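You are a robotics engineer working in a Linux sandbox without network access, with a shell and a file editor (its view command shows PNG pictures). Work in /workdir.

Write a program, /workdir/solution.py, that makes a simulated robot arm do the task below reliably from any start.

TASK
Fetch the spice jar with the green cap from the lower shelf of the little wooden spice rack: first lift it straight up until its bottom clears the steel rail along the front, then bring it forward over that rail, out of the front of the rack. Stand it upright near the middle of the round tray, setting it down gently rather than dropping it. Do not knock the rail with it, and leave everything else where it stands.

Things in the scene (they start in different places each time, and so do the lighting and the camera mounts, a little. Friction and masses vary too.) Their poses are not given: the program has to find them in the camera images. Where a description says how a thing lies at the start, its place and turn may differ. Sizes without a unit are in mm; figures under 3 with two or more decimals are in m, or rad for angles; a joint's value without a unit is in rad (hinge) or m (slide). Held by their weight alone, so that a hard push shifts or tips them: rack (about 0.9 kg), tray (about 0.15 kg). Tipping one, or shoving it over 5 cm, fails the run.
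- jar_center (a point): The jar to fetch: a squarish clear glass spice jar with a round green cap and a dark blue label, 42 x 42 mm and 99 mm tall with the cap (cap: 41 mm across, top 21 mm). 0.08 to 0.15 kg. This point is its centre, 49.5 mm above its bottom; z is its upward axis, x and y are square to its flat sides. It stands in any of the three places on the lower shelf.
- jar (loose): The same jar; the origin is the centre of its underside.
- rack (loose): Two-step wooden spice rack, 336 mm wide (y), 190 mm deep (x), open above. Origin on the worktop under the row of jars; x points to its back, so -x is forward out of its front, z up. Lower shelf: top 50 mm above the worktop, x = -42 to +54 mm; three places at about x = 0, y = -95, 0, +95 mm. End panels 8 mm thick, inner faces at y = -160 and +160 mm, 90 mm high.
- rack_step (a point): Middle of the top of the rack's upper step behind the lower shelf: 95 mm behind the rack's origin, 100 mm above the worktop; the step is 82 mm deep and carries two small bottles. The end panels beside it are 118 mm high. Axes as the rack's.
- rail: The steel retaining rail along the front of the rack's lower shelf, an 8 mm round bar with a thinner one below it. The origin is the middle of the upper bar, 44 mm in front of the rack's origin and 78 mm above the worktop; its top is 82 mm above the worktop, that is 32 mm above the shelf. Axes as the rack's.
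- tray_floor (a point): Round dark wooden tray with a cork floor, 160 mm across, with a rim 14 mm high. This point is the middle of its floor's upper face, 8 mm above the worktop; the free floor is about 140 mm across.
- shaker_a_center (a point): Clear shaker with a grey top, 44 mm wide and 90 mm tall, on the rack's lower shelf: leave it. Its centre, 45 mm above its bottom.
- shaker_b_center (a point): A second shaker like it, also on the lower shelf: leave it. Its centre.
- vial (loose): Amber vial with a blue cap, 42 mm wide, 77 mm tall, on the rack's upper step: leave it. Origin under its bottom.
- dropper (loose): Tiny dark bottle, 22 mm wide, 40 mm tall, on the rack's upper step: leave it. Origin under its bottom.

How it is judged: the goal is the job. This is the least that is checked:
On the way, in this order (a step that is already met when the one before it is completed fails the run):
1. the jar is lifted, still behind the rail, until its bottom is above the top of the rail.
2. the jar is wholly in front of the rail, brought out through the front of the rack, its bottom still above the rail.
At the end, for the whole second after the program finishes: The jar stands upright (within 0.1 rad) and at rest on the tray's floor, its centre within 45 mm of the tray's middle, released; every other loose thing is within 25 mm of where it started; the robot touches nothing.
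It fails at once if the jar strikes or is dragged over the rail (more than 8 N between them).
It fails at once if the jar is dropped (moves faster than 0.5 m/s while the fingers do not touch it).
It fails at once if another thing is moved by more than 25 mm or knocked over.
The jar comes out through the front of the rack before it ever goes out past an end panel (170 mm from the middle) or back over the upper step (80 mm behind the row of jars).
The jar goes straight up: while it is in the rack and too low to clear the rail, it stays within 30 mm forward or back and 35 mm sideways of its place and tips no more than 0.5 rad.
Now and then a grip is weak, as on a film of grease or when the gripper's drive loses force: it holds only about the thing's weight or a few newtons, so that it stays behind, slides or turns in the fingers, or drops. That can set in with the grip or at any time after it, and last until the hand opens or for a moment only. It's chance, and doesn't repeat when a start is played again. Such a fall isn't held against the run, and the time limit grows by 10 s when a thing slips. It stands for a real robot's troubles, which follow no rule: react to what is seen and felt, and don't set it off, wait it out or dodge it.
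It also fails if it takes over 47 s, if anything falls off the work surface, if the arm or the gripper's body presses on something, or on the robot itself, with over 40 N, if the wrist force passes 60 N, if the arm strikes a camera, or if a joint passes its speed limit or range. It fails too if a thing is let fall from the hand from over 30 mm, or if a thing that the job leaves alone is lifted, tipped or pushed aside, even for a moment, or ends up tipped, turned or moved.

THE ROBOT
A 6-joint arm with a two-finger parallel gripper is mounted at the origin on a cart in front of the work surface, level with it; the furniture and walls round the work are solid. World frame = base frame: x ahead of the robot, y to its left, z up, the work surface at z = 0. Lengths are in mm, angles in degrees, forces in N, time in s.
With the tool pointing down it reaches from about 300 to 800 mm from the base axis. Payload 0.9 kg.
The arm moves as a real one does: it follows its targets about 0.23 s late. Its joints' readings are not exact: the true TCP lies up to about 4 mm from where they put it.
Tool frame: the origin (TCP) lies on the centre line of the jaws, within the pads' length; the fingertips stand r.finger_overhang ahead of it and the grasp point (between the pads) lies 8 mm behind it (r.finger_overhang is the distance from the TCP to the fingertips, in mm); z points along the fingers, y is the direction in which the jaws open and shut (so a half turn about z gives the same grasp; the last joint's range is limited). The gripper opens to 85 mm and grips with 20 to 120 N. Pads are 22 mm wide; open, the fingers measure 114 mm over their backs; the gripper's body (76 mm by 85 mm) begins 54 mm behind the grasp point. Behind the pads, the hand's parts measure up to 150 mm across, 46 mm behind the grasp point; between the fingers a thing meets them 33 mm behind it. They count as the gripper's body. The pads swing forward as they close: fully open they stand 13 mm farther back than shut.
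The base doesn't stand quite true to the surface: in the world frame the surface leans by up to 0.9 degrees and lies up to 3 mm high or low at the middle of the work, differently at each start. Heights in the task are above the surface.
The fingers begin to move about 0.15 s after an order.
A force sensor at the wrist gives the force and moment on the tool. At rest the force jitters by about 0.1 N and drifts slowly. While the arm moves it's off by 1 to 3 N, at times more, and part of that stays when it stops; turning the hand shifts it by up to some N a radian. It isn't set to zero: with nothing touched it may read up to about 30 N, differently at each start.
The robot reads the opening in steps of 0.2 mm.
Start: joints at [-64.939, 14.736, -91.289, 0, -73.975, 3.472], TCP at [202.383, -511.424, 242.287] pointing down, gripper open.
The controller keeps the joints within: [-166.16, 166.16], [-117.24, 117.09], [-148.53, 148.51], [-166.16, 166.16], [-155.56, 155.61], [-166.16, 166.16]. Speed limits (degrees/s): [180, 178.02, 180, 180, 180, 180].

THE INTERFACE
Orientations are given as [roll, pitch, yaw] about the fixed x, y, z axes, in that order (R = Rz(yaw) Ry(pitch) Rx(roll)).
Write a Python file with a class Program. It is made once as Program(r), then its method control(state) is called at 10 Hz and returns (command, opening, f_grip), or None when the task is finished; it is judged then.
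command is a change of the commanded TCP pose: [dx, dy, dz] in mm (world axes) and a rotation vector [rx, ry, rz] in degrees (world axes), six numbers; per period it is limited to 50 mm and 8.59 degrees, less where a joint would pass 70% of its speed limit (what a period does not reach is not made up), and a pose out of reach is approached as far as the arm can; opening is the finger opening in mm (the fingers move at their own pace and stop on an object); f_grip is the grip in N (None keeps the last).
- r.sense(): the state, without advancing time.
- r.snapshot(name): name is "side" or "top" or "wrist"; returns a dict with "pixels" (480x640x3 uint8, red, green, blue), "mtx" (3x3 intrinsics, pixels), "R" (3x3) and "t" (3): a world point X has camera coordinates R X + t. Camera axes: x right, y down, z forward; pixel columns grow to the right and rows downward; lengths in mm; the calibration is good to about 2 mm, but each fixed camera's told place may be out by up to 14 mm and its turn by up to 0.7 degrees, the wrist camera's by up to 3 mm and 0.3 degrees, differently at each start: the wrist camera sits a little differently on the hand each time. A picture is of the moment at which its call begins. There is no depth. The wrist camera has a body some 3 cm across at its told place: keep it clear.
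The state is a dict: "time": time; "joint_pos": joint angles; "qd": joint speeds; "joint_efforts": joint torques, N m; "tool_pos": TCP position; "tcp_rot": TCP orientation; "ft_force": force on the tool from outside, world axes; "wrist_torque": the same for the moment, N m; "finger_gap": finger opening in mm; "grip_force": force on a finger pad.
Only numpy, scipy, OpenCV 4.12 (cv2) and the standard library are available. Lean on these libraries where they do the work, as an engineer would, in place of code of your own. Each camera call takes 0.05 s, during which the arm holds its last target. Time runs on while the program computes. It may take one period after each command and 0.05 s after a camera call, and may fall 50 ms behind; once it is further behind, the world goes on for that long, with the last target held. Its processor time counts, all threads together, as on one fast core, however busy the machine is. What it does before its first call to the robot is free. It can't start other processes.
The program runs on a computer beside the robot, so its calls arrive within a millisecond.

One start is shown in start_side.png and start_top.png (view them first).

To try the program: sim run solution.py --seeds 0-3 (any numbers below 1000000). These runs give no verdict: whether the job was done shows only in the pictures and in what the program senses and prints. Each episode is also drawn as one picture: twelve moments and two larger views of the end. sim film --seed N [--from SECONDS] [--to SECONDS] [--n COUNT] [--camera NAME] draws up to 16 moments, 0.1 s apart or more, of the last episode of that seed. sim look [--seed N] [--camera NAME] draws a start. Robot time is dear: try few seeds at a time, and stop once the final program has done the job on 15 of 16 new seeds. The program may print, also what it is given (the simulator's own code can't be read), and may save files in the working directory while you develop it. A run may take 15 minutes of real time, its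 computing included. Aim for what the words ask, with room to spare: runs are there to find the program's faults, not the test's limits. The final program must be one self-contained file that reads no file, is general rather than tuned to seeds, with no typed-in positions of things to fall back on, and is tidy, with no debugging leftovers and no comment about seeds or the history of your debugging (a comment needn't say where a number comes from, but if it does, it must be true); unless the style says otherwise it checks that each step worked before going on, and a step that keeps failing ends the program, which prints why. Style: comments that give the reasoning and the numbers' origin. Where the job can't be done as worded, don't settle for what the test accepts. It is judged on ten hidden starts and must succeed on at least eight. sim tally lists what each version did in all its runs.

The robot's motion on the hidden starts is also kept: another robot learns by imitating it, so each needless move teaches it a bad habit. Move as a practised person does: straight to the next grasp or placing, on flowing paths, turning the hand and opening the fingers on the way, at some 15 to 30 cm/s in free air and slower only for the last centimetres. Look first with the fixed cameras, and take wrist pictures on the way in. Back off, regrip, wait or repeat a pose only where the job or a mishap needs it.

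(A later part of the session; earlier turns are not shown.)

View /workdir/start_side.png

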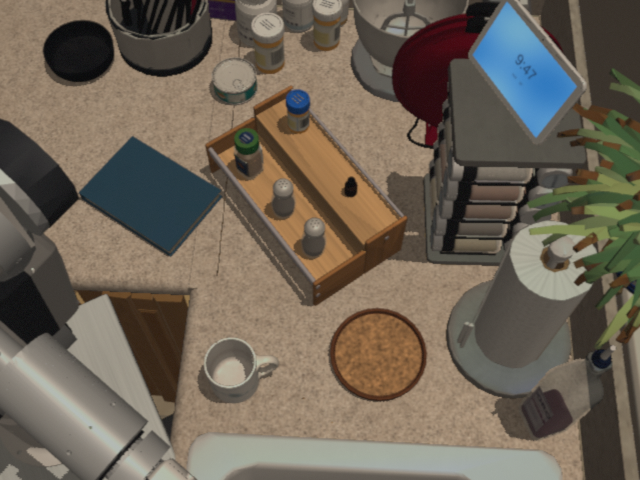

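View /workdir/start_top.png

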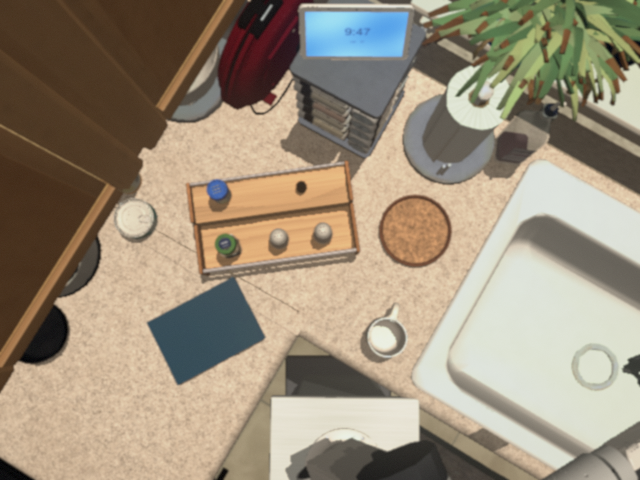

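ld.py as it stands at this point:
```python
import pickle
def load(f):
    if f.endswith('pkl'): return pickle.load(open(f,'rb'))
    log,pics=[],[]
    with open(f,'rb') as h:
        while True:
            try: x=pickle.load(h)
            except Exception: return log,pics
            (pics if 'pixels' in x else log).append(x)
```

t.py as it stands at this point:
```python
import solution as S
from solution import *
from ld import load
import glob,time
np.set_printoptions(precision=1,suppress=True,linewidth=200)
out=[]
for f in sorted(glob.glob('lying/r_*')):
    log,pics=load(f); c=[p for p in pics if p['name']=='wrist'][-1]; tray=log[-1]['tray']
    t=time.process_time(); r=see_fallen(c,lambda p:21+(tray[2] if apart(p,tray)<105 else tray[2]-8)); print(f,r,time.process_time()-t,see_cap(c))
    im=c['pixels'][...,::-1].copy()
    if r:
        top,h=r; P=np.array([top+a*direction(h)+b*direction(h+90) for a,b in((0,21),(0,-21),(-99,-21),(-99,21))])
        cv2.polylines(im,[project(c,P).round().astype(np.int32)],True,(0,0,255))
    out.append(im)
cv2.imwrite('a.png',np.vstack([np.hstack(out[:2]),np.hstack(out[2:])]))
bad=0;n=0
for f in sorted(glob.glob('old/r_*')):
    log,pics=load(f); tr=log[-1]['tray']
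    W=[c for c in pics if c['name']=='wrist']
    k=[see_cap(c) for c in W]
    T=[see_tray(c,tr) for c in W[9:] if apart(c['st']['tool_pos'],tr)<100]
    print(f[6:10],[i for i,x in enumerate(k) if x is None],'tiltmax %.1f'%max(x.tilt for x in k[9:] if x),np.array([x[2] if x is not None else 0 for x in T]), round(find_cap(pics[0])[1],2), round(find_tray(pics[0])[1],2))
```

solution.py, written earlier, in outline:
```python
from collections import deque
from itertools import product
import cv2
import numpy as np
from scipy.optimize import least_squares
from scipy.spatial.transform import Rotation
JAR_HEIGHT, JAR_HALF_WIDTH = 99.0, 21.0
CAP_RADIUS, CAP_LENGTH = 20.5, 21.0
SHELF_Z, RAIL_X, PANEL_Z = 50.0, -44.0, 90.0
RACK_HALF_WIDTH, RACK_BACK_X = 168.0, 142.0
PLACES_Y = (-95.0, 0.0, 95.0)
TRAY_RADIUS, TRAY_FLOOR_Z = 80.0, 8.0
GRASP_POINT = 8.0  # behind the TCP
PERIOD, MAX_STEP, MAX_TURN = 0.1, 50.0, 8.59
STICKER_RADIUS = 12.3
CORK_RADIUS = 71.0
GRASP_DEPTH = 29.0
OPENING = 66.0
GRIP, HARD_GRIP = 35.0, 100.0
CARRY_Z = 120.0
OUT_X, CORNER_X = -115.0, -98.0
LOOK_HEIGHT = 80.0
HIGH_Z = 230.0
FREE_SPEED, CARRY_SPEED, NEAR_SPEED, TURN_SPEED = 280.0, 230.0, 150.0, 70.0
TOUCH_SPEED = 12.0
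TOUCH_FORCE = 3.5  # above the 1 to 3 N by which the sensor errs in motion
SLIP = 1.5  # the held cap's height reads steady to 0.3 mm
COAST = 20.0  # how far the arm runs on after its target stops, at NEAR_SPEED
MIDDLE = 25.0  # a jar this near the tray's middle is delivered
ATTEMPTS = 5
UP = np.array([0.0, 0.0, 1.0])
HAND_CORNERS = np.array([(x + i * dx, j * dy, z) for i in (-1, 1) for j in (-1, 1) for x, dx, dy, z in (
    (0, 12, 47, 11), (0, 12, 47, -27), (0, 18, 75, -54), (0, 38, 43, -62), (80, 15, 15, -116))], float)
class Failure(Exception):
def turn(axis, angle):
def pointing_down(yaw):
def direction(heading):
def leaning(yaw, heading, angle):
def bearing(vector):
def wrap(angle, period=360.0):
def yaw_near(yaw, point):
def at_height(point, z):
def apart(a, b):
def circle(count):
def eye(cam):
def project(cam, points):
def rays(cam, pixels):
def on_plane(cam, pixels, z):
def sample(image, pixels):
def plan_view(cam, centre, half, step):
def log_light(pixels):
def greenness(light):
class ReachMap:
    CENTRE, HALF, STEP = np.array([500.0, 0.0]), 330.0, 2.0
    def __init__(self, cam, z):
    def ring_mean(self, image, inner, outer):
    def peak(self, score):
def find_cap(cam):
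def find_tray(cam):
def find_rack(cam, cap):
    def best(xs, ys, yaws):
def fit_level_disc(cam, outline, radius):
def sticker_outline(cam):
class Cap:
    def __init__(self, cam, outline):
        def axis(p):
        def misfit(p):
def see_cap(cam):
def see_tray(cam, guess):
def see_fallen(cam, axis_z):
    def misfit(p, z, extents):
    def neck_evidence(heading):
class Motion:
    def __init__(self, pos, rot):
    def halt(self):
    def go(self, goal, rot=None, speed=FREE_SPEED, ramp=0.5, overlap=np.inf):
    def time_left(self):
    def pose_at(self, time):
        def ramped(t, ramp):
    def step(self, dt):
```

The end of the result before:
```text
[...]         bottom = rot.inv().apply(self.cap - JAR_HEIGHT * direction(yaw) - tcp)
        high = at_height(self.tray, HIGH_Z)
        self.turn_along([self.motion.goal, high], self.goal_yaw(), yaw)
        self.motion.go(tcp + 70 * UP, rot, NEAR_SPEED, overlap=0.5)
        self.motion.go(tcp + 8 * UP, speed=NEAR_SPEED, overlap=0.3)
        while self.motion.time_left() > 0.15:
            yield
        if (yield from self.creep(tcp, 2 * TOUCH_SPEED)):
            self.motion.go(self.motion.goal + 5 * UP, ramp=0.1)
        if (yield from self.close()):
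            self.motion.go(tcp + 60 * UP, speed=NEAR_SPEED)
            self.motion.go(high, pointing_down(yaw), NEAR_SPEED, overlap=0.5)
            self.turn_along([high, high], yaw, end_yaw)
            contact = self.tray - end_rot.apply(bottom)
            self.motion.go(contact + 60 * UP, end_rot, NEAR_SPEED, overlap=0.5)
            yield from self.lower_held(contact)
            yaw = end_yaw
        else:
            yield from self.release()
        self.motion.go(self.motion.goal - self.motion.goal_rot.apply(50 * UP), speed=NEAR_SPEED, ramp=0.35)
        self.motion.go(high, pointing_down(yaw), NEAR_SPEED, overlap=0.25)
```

```bash
cd /workdir; cat > t.py <<'E'
from ld import load
import glob,numpy as np
fast=[];slow=[];err=[]
for f in glob.glob('old/r_*'):
    log,_=load(f); F=[l['ft_force'][2] for l in log]
    e=[i for i,l in enumerate(log) if l['phase'] in('release','let_go')]
    if not e: continue
    for i in range(e[0]-12,e[0]-1):
        v=log[i-1]['tool_pos'][2]-log[i]['tool_pos'][2]
        (fast if v>3 else slow).append(F[i]-np.median(F[i-7:i]))
print(len(fast),np.std(fast),np.sort(fast)[-5:],len(slow),np.std(slow),np.sort(slow)[-5:])
E
python3 t.py
cat solution.py devtail.py > dev.py; cat >> dev.py <<'E'
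INJECT=None
_g=_P.grasp_rot; _c=_P.carry
_P.grasp_rot=lambda s: _g(s)*Rotation.from_euler('y',10,degrees=True)
def _carry(s):
    s.motion.go(s.motion.goal,_g(s),ramp=.3,overlap=0)
    yield from _c(s)
_P.carry=_carry
E
sim run dev.py --seeds 49; python3 - <<'E'
from ld import load
import glob,numpy as np
from solution import *
np.set_printoptions(precision=1,suppress=True,linewidth=200)
log,pics=load(glob.glob('data/r_*')[0])
for c in pics[12::2]:
    k=see_cap(c); print(round(c['st']['time'],1),c['st']['tcp_rot'],round(k.tilt,1),k.centre,c['st']['ft_force'][2].round(1))
E
```

```text
200 0.5808312739339669 [1.0638582  1.11578539 1.2087895  1.22471594 1.36733968] 108 0.3269298400627788 [0.72890259 0.77748141 0.94335723 0.98969623 1.00759182]
seed 49: ran (11.34 s, 0.09 s of it while the program computed)
  peaks (forces smoothed over 0.04 s; joint_speed as a share of its limit): {'wrist_N': 14.36, 'joint_speed': 0.23}
  printed:
    The jar stands 2 mm from the tray's middle; grasps: 1.
    fly_in@0.0 descend@2.6 grasp@4.0 lift@4.4 _carry@5.0 set_down@7.1 release@8.9 find_again@9.1 end@10.0
    place [ -6. -94. 144.] mingrip 35 yaw -1.5 end off [  1.7  -1.7 100.3] slid 3.4 data/r_1a2a_0dd8.pk
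seed 49 drawn, picture: /workdir/pics/film_65_49.png
1 run
4.9 [180.   -9.5  10.3] 0.9 [470.6  61.  160.4] -1.2
5.2 [180.  -10.1  10.3] 1.3 [473.5  61.5 200.8] 0.3
5.5 [-180.    -9.7   10.2] 1.2 [472.7  61.4 221.7] -0.8
5.8 [-180.    -3.7   10. ] 5.0 [455.7  60.3 228.3] -1.2
6.1 [-180.    -0.6   10.1] 11.9 [401.5  59.7 226.8] 0.2
6.4 [-180.    -0.3   10.4] 13.1 [378.7  26.8 226.9] -0.3
6.7 [-180.    -0.    10.3] 9.8 [396.1 -30.2 227.1] 0.4
7.0 [-180.    -0.    10.3] 10.2 [431.7 -87.5 227.5] -0.3
7.3 [179.9  -0.2  10.2] 10.6 [ 470.4 -145.   227.7] -0.4
7.6 [180.   -0.9  10.2] 17.2 [ 495.6 -186.2  217.4] 1.1
7.9 [179.6  -4.4  10.3] 4.3 [ 507.3 -197.6  187.2] 0.9
8.2 [179.4  -8.4  10.4] 0.7 [ 508.6 -200.1  144. ] -0.3
10.0 [179.2 -10.8  10.3] 1.9 [ 508.  -202.4  109.9] 1.1
```

```bash
cd /workdir; sim run solution.py --seeds 100-107
```

```text
seed 100: ran (11.25 s)
  peaks (forces smoothed over 0.04 s; joint_speed as a share of its limit): {'wrist_N': 14.15, 'joint_speed': 0.22}
  printed:
    The jar stands 2 mm from the tray's middle; grasps: 1.
seed 101: ran (12.12 s, 0.07 s of it while the program computed)
  peaks (forces smoothed over 0.04 s; joint_speed as a share of its limit): {'wrist_N': 12.4, 'joint_speed': 0.24}
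  printed:
    The jar stands 0 mm from the tray's middle; grasps: 1.
seed 102: ran (12.2 s)
  peaks (forces smoothed over 0.04 s; joint_speed as a share of its limit): {'wrist_N': 14.38, 'joint_speed': 0.25}
  printed:
    The jar stands 1 mm from the tray's middle; grasps: 1.
seed 103: ran (11.35 s, 0.05 s of it while the program computed)
  peaks (forces smoothed over 0.04 s; joint_speed as a share of its limit): {'wrist_N': 22.99, 'joint_speed': 0.23}
  printed:
    The jar stands 1 mm from the tray's middle; grasps: 1.
seed 104: ran (11.76 s, 0.06 s of it while the program computed)
  peaks (forces smoothed over 0.04 s; joint_speed as a share of its limit): {'wrist_N': 18.65, 'joint_speed': 0.23}
  printed:
    The jar stands 2 mm from the tray's middle; grasps: 1.
seed 105: ran (10.87 s, 0.07 s of it while the program computed)
  peaks (forces smoothed over 0.04 s; joint_speed as a share of its limit): {'wrist_N': 14.73, 'joint_speed': 0.21}
  printed:
    The jar stands 1 mm from the tray's middle; grasps: 1.
seed 106: ran (10.67 s, 0.07 s of it while the program computed)
  peaks (forces smoothed over 0.04 s; joint_speed as a share of its limit): {'wrist_N': 16.31, 'joint_speed': 0.21}
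  printed:
    The jar stands 0 mm from the tray's middle; grasps: 1.
seed 107: ran (11.72 s, 0.07 s of it while the program computed)
  peaks (forces smoothed over 0.04 s; joint_speed as a share of its limit): {'wrist_N': 8.57, 'joint_speed': 0.23}
  printed:
    The jar stands 0 mm from the tray's middle; grasps: 1.
seed 100 drawn, picture: /workdir/pics/film_73_100.png
seed 101 drawn, picture: /workdir/pics/film_73_101.png
seed 102 drawn, picture: /workdir/pics/film_73_102.png
seed 103 drawn, picture: /workdir/pics/film_73_103.png
seed 104 drawn, picture: /workdir/pics/film_73_104.png
seed 105 drawn, picture: /workdir/pics/film_73_105.png
seed 106 drawn, picture: /workdir/pics/film_73_106.png
seed 107 drawn, picture: /workdir/pics/film_73_107.png
8 run
```

```bash
cd /workdir; sim run solution.py --seeds 108-115; python3 - <<'E'
import cv2,glob,numpy as np
ims=[]
for s in range(100,116):
    im=cv2.imread(glob.glob(f'pics/film_*_{s}.png')[0])
    a=cv2.resize(im[20:210,70:230],None,fx=1.5,fy=1.5,interpolation=cv2.INTER_CUBIC); b=cv2.resize(im[470:660,970:1130],None,fx=1.5,fy=1.5,interpolation=cv2.INTER_CUBIC)
    c=cv2.resize(im[675:1125,100:500],(253,285),interpolation=cv2.INTER_AREA)
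    t=np.hstack([a,b,c]); cv2.putText(t,str(s),(3,20),0,.7,(0,255,255),2); ims.append(t)
for k in (0,1): cv2.imwrite(f'end{k}.png',np.vstack([np.hstack(ims[8*k+i:8*k+i+2]) for i in range(0,8,2)]))
E
```

View /workdir/end0.png

View /workdir/end1.png

```text
seed 108: ran (12.32 s, 0.07 s of it while the program computed)
  peaks (forces smoothed over 0.04 s; joint_speed as a share of its limit): {'wrist_N': 14.64, 'joint_speed': 0.24}
  printed:
    The jar stands 1 mm from the tray's middle; grasps: 1.
seed 109: ran (12.12 s, 0.07 s of it while the program computed)
  peaks (forces smoothed over 0.04 s; joint_speed as a share of its limit): {'wrist_N': 19.47, 'joint_speed': 0.25}
  printed:
    The jar stands 0 mm from the tray's middle; grasps: 1.
seed 110: ran (10.53 s, 0.08 s of it while the program computed)
  peaks (forces smoothed over 0.04 s; joint_speed as a share of its limit): {'wrist_N': 16.06, 'joint_speed': 0.21}
  printed:
    The jar stands 0 mm from the tray's middle; grasps: 1.
seed 111: ran (11.32 s, 0.07 s of it while the program computed)
  peaks (forces smoothed over 0.04 s; joint_speed as a share of its limit): {'wrist_N': 20.44, 'joint_speed': 0.22}
  printed:
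    The jar stands 0 mm from the tray's middle; grasps: 1.
seed 112: ran (10.85 s)
  peaks (forces smoothed over 0.04 s; joint_speed as a share of its limit): {'wrist_N': 14.85, 'joint_speed': 0.22}
  printed:
    The jar stands 1 mm from the tray's middle; grasps: 1.
seed 113: ran (12.2 s, 0.05 s of it while the program computed)
  peaks (forces smoothed over 0.04 s; joint_speed as a share of its limit): {'wrist_N': 14.63, 'joint_speed': 0.25}
  printed:
    The jar stands 1 mm from the tray's middle; grasps: 1.
seed 114: ran (12.02 s, 0.07 s of it while the program computed)
  peaks (forces smoothed over 0.04 s; joint_speed as a share of its limit): {'wrist_N': 12.63, 'joint_speed': 0.24}
  printed:
    The jar stands 0 mm from the tray's middle; grasps: 1.
seed 115: ran (12.42 s, 0.07 s of it while the program computed)
  peaks (forces smoothed over 0.04 s; joint_speed as a share of its limit): {'wrist_N': 14.31, 'joint_speed': 0.24}
  printed:
    The jar stands 0 mm from the tray's middle; grasps: 1.
seed 108 drawn, picture: /workdir/pics/film_81_108.png
seed 109 drawn, picture: /workdir/pics/film_81_109.png
seed 110 drawn, picture: /workdir/pics/film_81_110.png
seed 111 drawn, picture: /workdir/pics/film_81_111.png
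seed 112 drawn, picture: /workdir/pics/film_81_112.png
seed 113 drawn, picture: /workdir/pics/film_81_113.png
seed 114 drawn, picture: /workdir/pics/film_81_114.png
seed 115 drawn, picture: /workdir/pics/film_81_115.png
8 run
```

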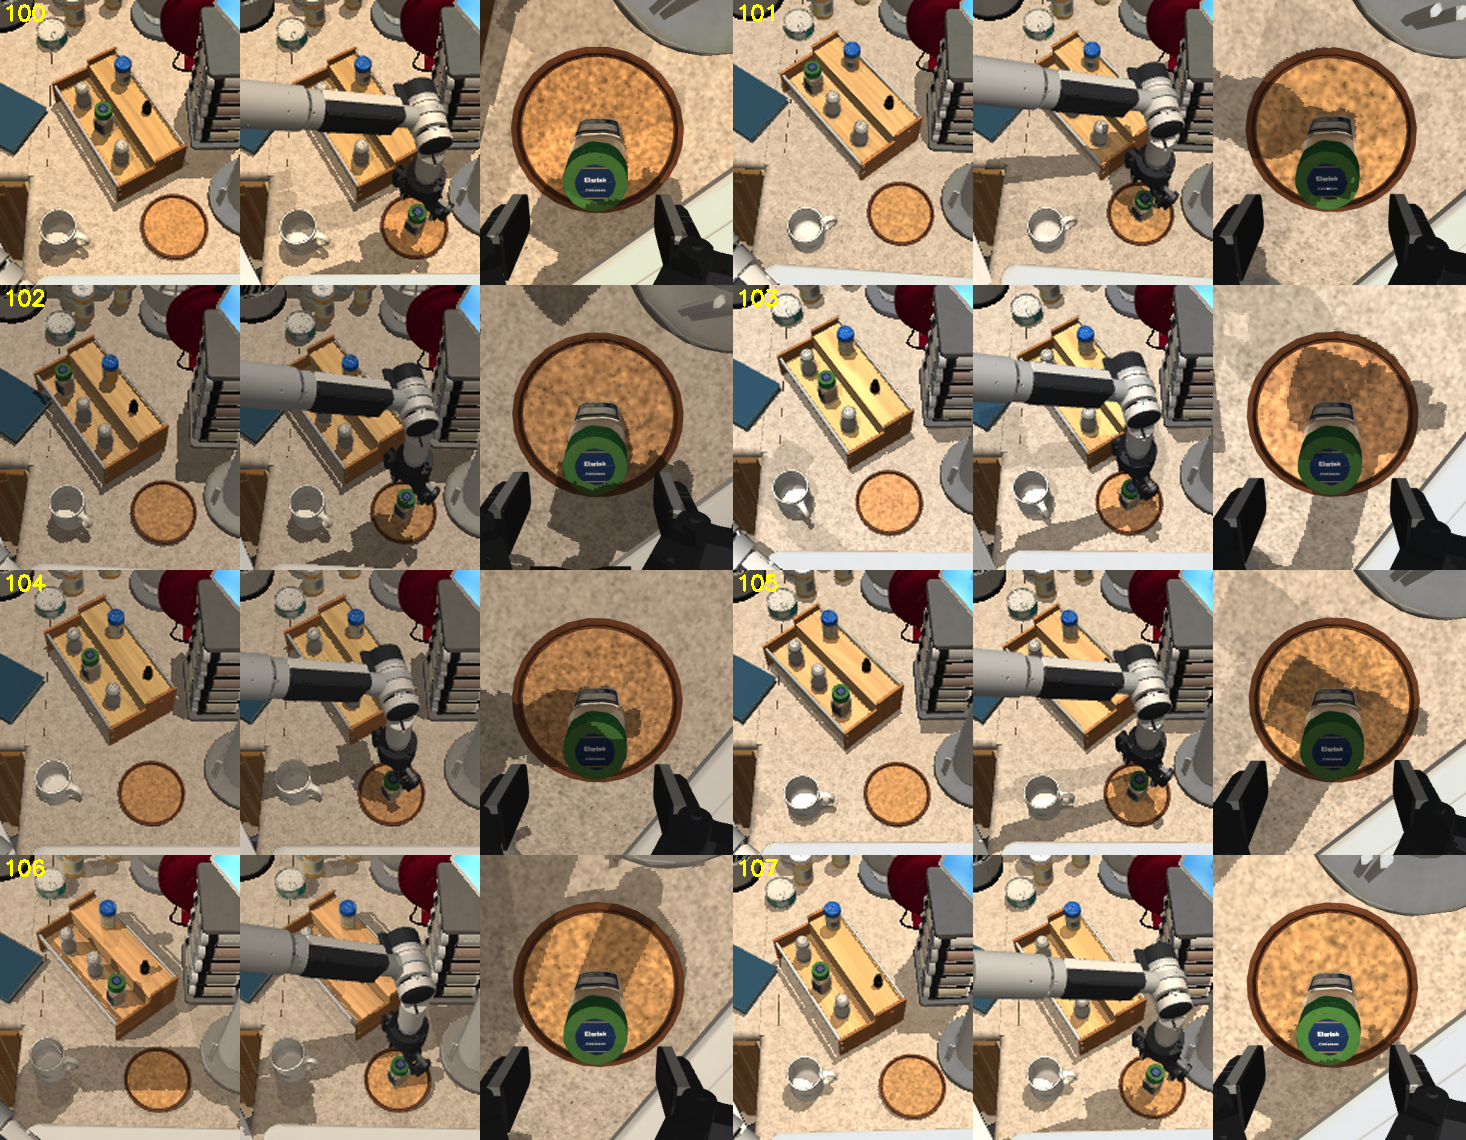

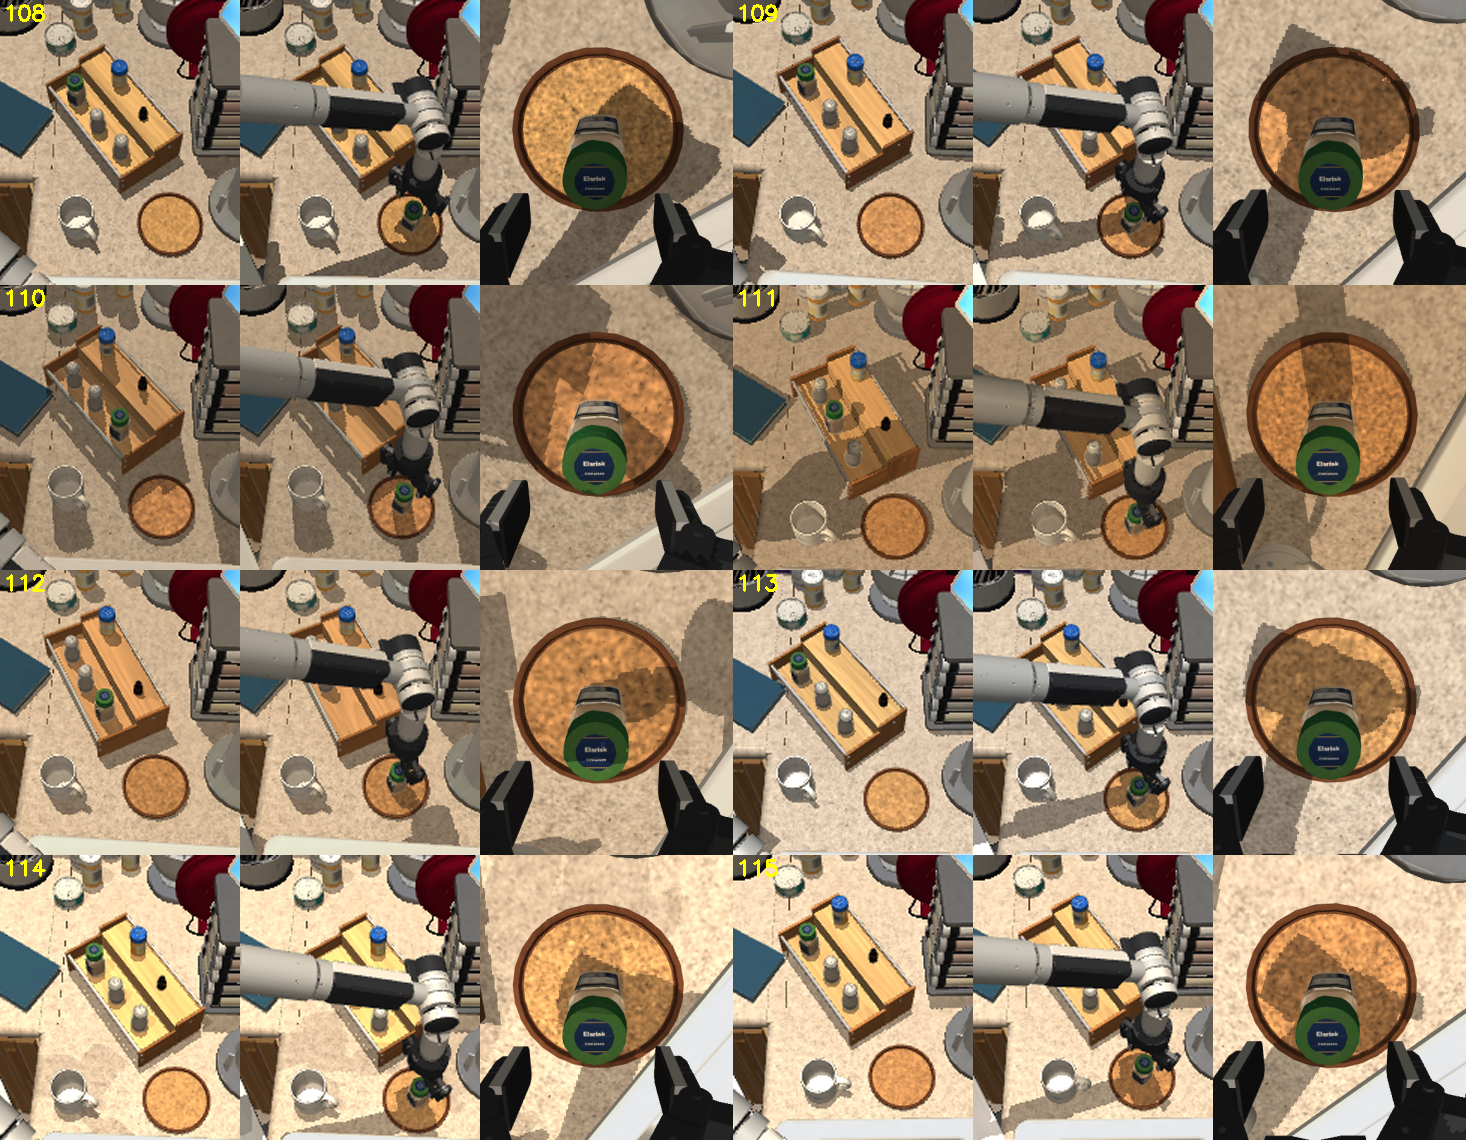

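```bash
cd /workdir; python3 - <<'E'
import cv2,glob,numpy as np
ims=[cv2.resize(cv2.imread(glob.glob(f'pics/film_*_{s}.png')[0])[800:1020,750:1030],None,fx=1.4,fy=1.4,interpolation=cv2.INTER_CUBIC) for s in range(100,116)]
cv2.imwrite('a.png',np.vstack([np.hstack(ims[i:i+4]) for i in range(0,16,4)]))
from ld import load
from solution import *
for f in ['lying/r_6151_5e03.pk','lying/r_e937_f0c2.pk','lying/r_9d17_3a04.pk','lying/r_221d_16a7.pk','lying/r_48e3_8950.pk']:
    log,pics=load(f); cap,_=find_cap(pics[0]); place,yaw=find_rack(pics[0],cap)
    L=[l for l in log if l['phase'] in('lift','carry','set_down')]
    P=turn(UP,-yaw).apply(np.array([l['tool_pos'] for l in L])-L[0]['tool_pos']); b=P[:,2]+50; Q=P+place*[1,1,0]
    n=np.argmin(Q[:,0]); low=b[:n]<82; over=(Q[:n,0]<-10)&(Q[:n,0]>-78)
    print('drift while low %.1f'%np.hypot(*P[:n][low,:2].T).max(),'bottom over rail %.0f'%(b[:n][over].min()-82),'furthest out x %.0f'%Q[n,0],'y when out %.0f'%Q[np.argmax(Q[:,0]<-78),1])
E
sim tally | tail -30; grep -n -i "seed\|debug\|open(" solution.py
```

View /workdir/a.png

```text
drift while low 3.4 bottom over rail 39 furthest out x -106 y when out -2
drift while low 3.4 bottom over rail 39 furthest out x -110 y when out 90
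drift while low 3.2 bottom over rail 39 furthest out x -100 y when out -96
drift while low 3.2 bottom over rail 39 furthest out x -108 y when out 84
drift while low 3.3 bottom over rail 39 furthest out x -107 y when out -15
versions 1-4: 30 runs
version 5, dev.py: 2 runs, on seeds 11,15; peak wrist force 63 N, highest fall 0 mm, largest shift of a thing to be left alone 0 mm
version 6, dev.py: 4 runs, on seeds 20-23; peak wrist force 15 N, highest fall 95 mm, largest shift of a thing to be left alone 0 mm
version 7, dev.py: 14 runs, on seeds 11,15,24-35; peak wrist force 20 N, highest fall 0 mm, largest shift of a thing to be left alone 0 mm
version 8, dev.py: 4 runs, on seeds 20-23; peak wrist force 26 N, highest fall 84 mm, largest shift of a thing to be left alone 0 mm
version 9, dev.py: 1 runs, on seeds 20; peak wrist force 16 N, highest fall 99 mm, largest shift of a thing to be left alone 0 mm
version 10, dev.py: 2 runs, on seeds 40-41; peak wrist force 23 N, highest fall 0 mm, largest shift of a thing to be left alone 0 mm
version 11, dev.py: 2 runs, on seeds 42-43; peak wrist force 24 N, highest fall 2 mm, largest shift of a thing to be left alone 0 mm
version 12, dev.py: 1 runs, on seeds 44; peak wrist force 14 N, highest fall 9 mm, largest shift of a thing to be left alone 0 mm
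version 13, dev.py: 2 runs, on seeds 45-46; peak wrist force 19 N, highest fall 37 mm, largest shift of a thing to be left alone 135 mm
version 14, dev.py: 2 runs, on seeds 47-48; peak wrist force 29 N, highest fall 10 mm, largest shift of a thing to be left alone 0 mm
version 15, dev.py: 1 runs, on seeds 49; peak wrist force 14 N, highest fall 0 mm, largest shift of a thing to be left alone 0 mm
version 16, solution.py as it stands: 16 runs, on seeds 100-115; peak wrist force 23 N, highest fall 0 mm, largest shift of a thing to be left alone 0 mm
```

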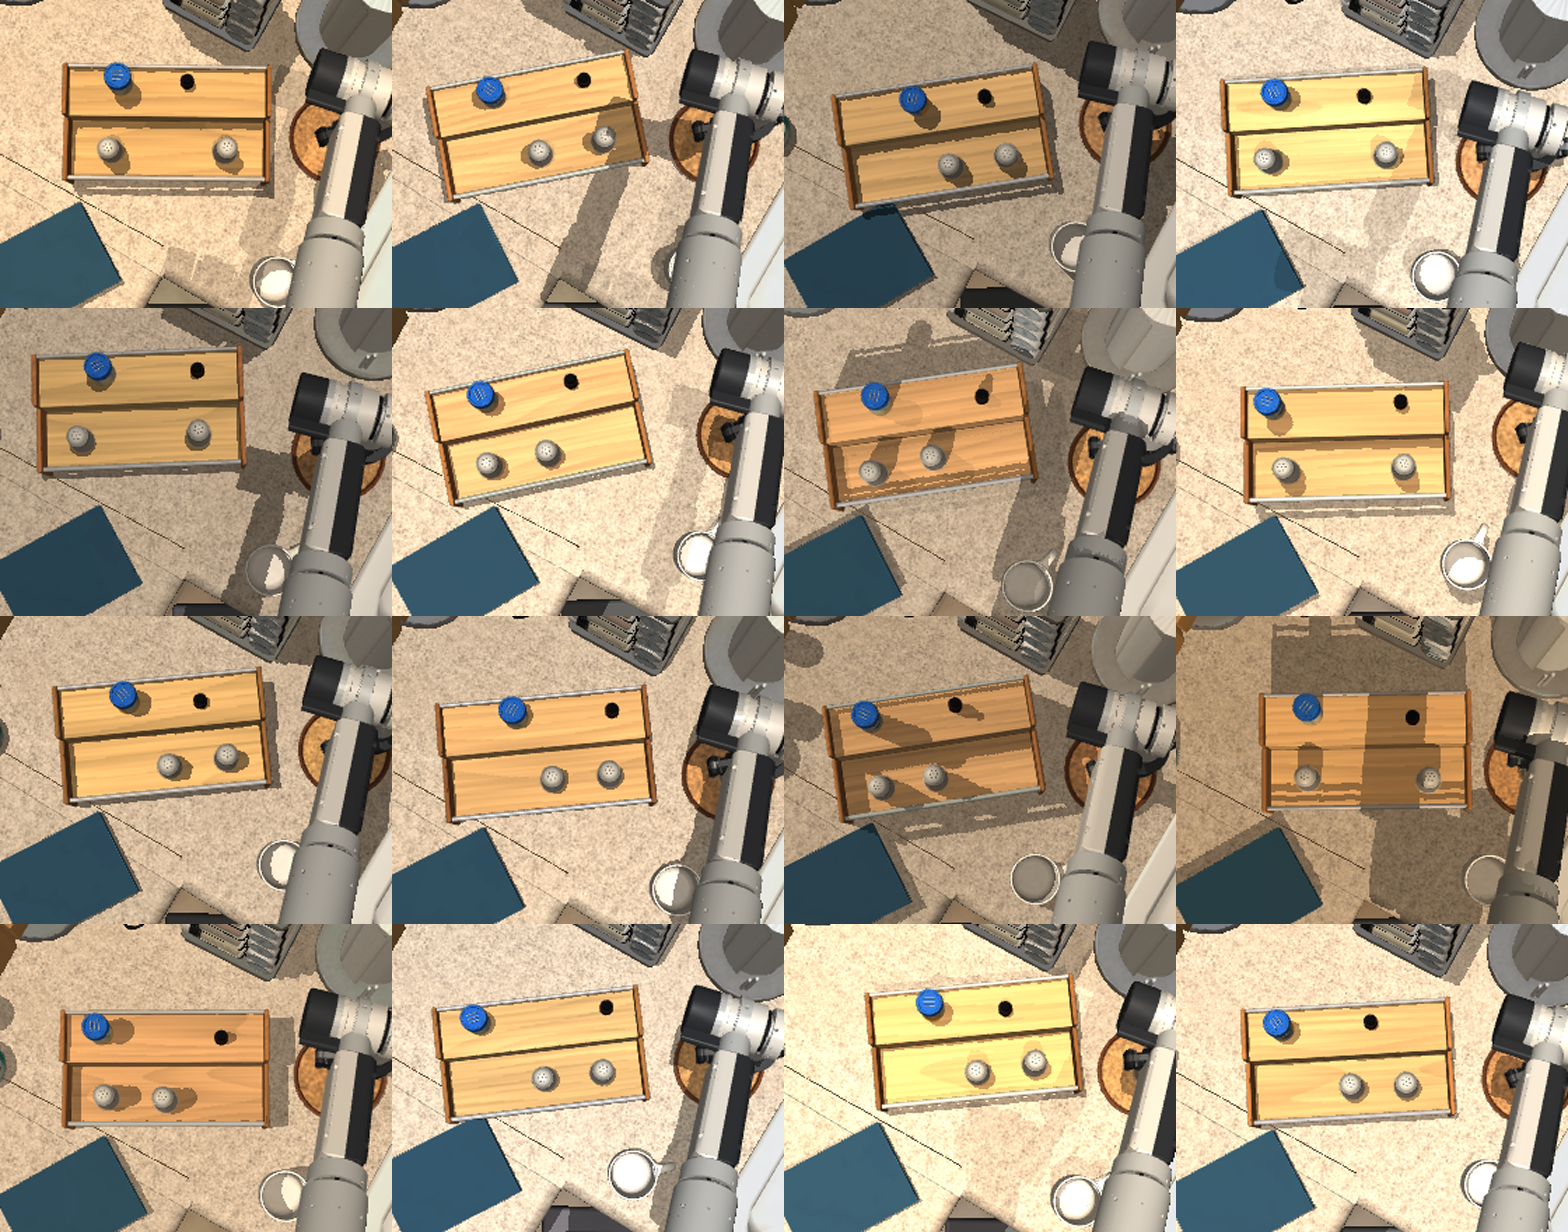

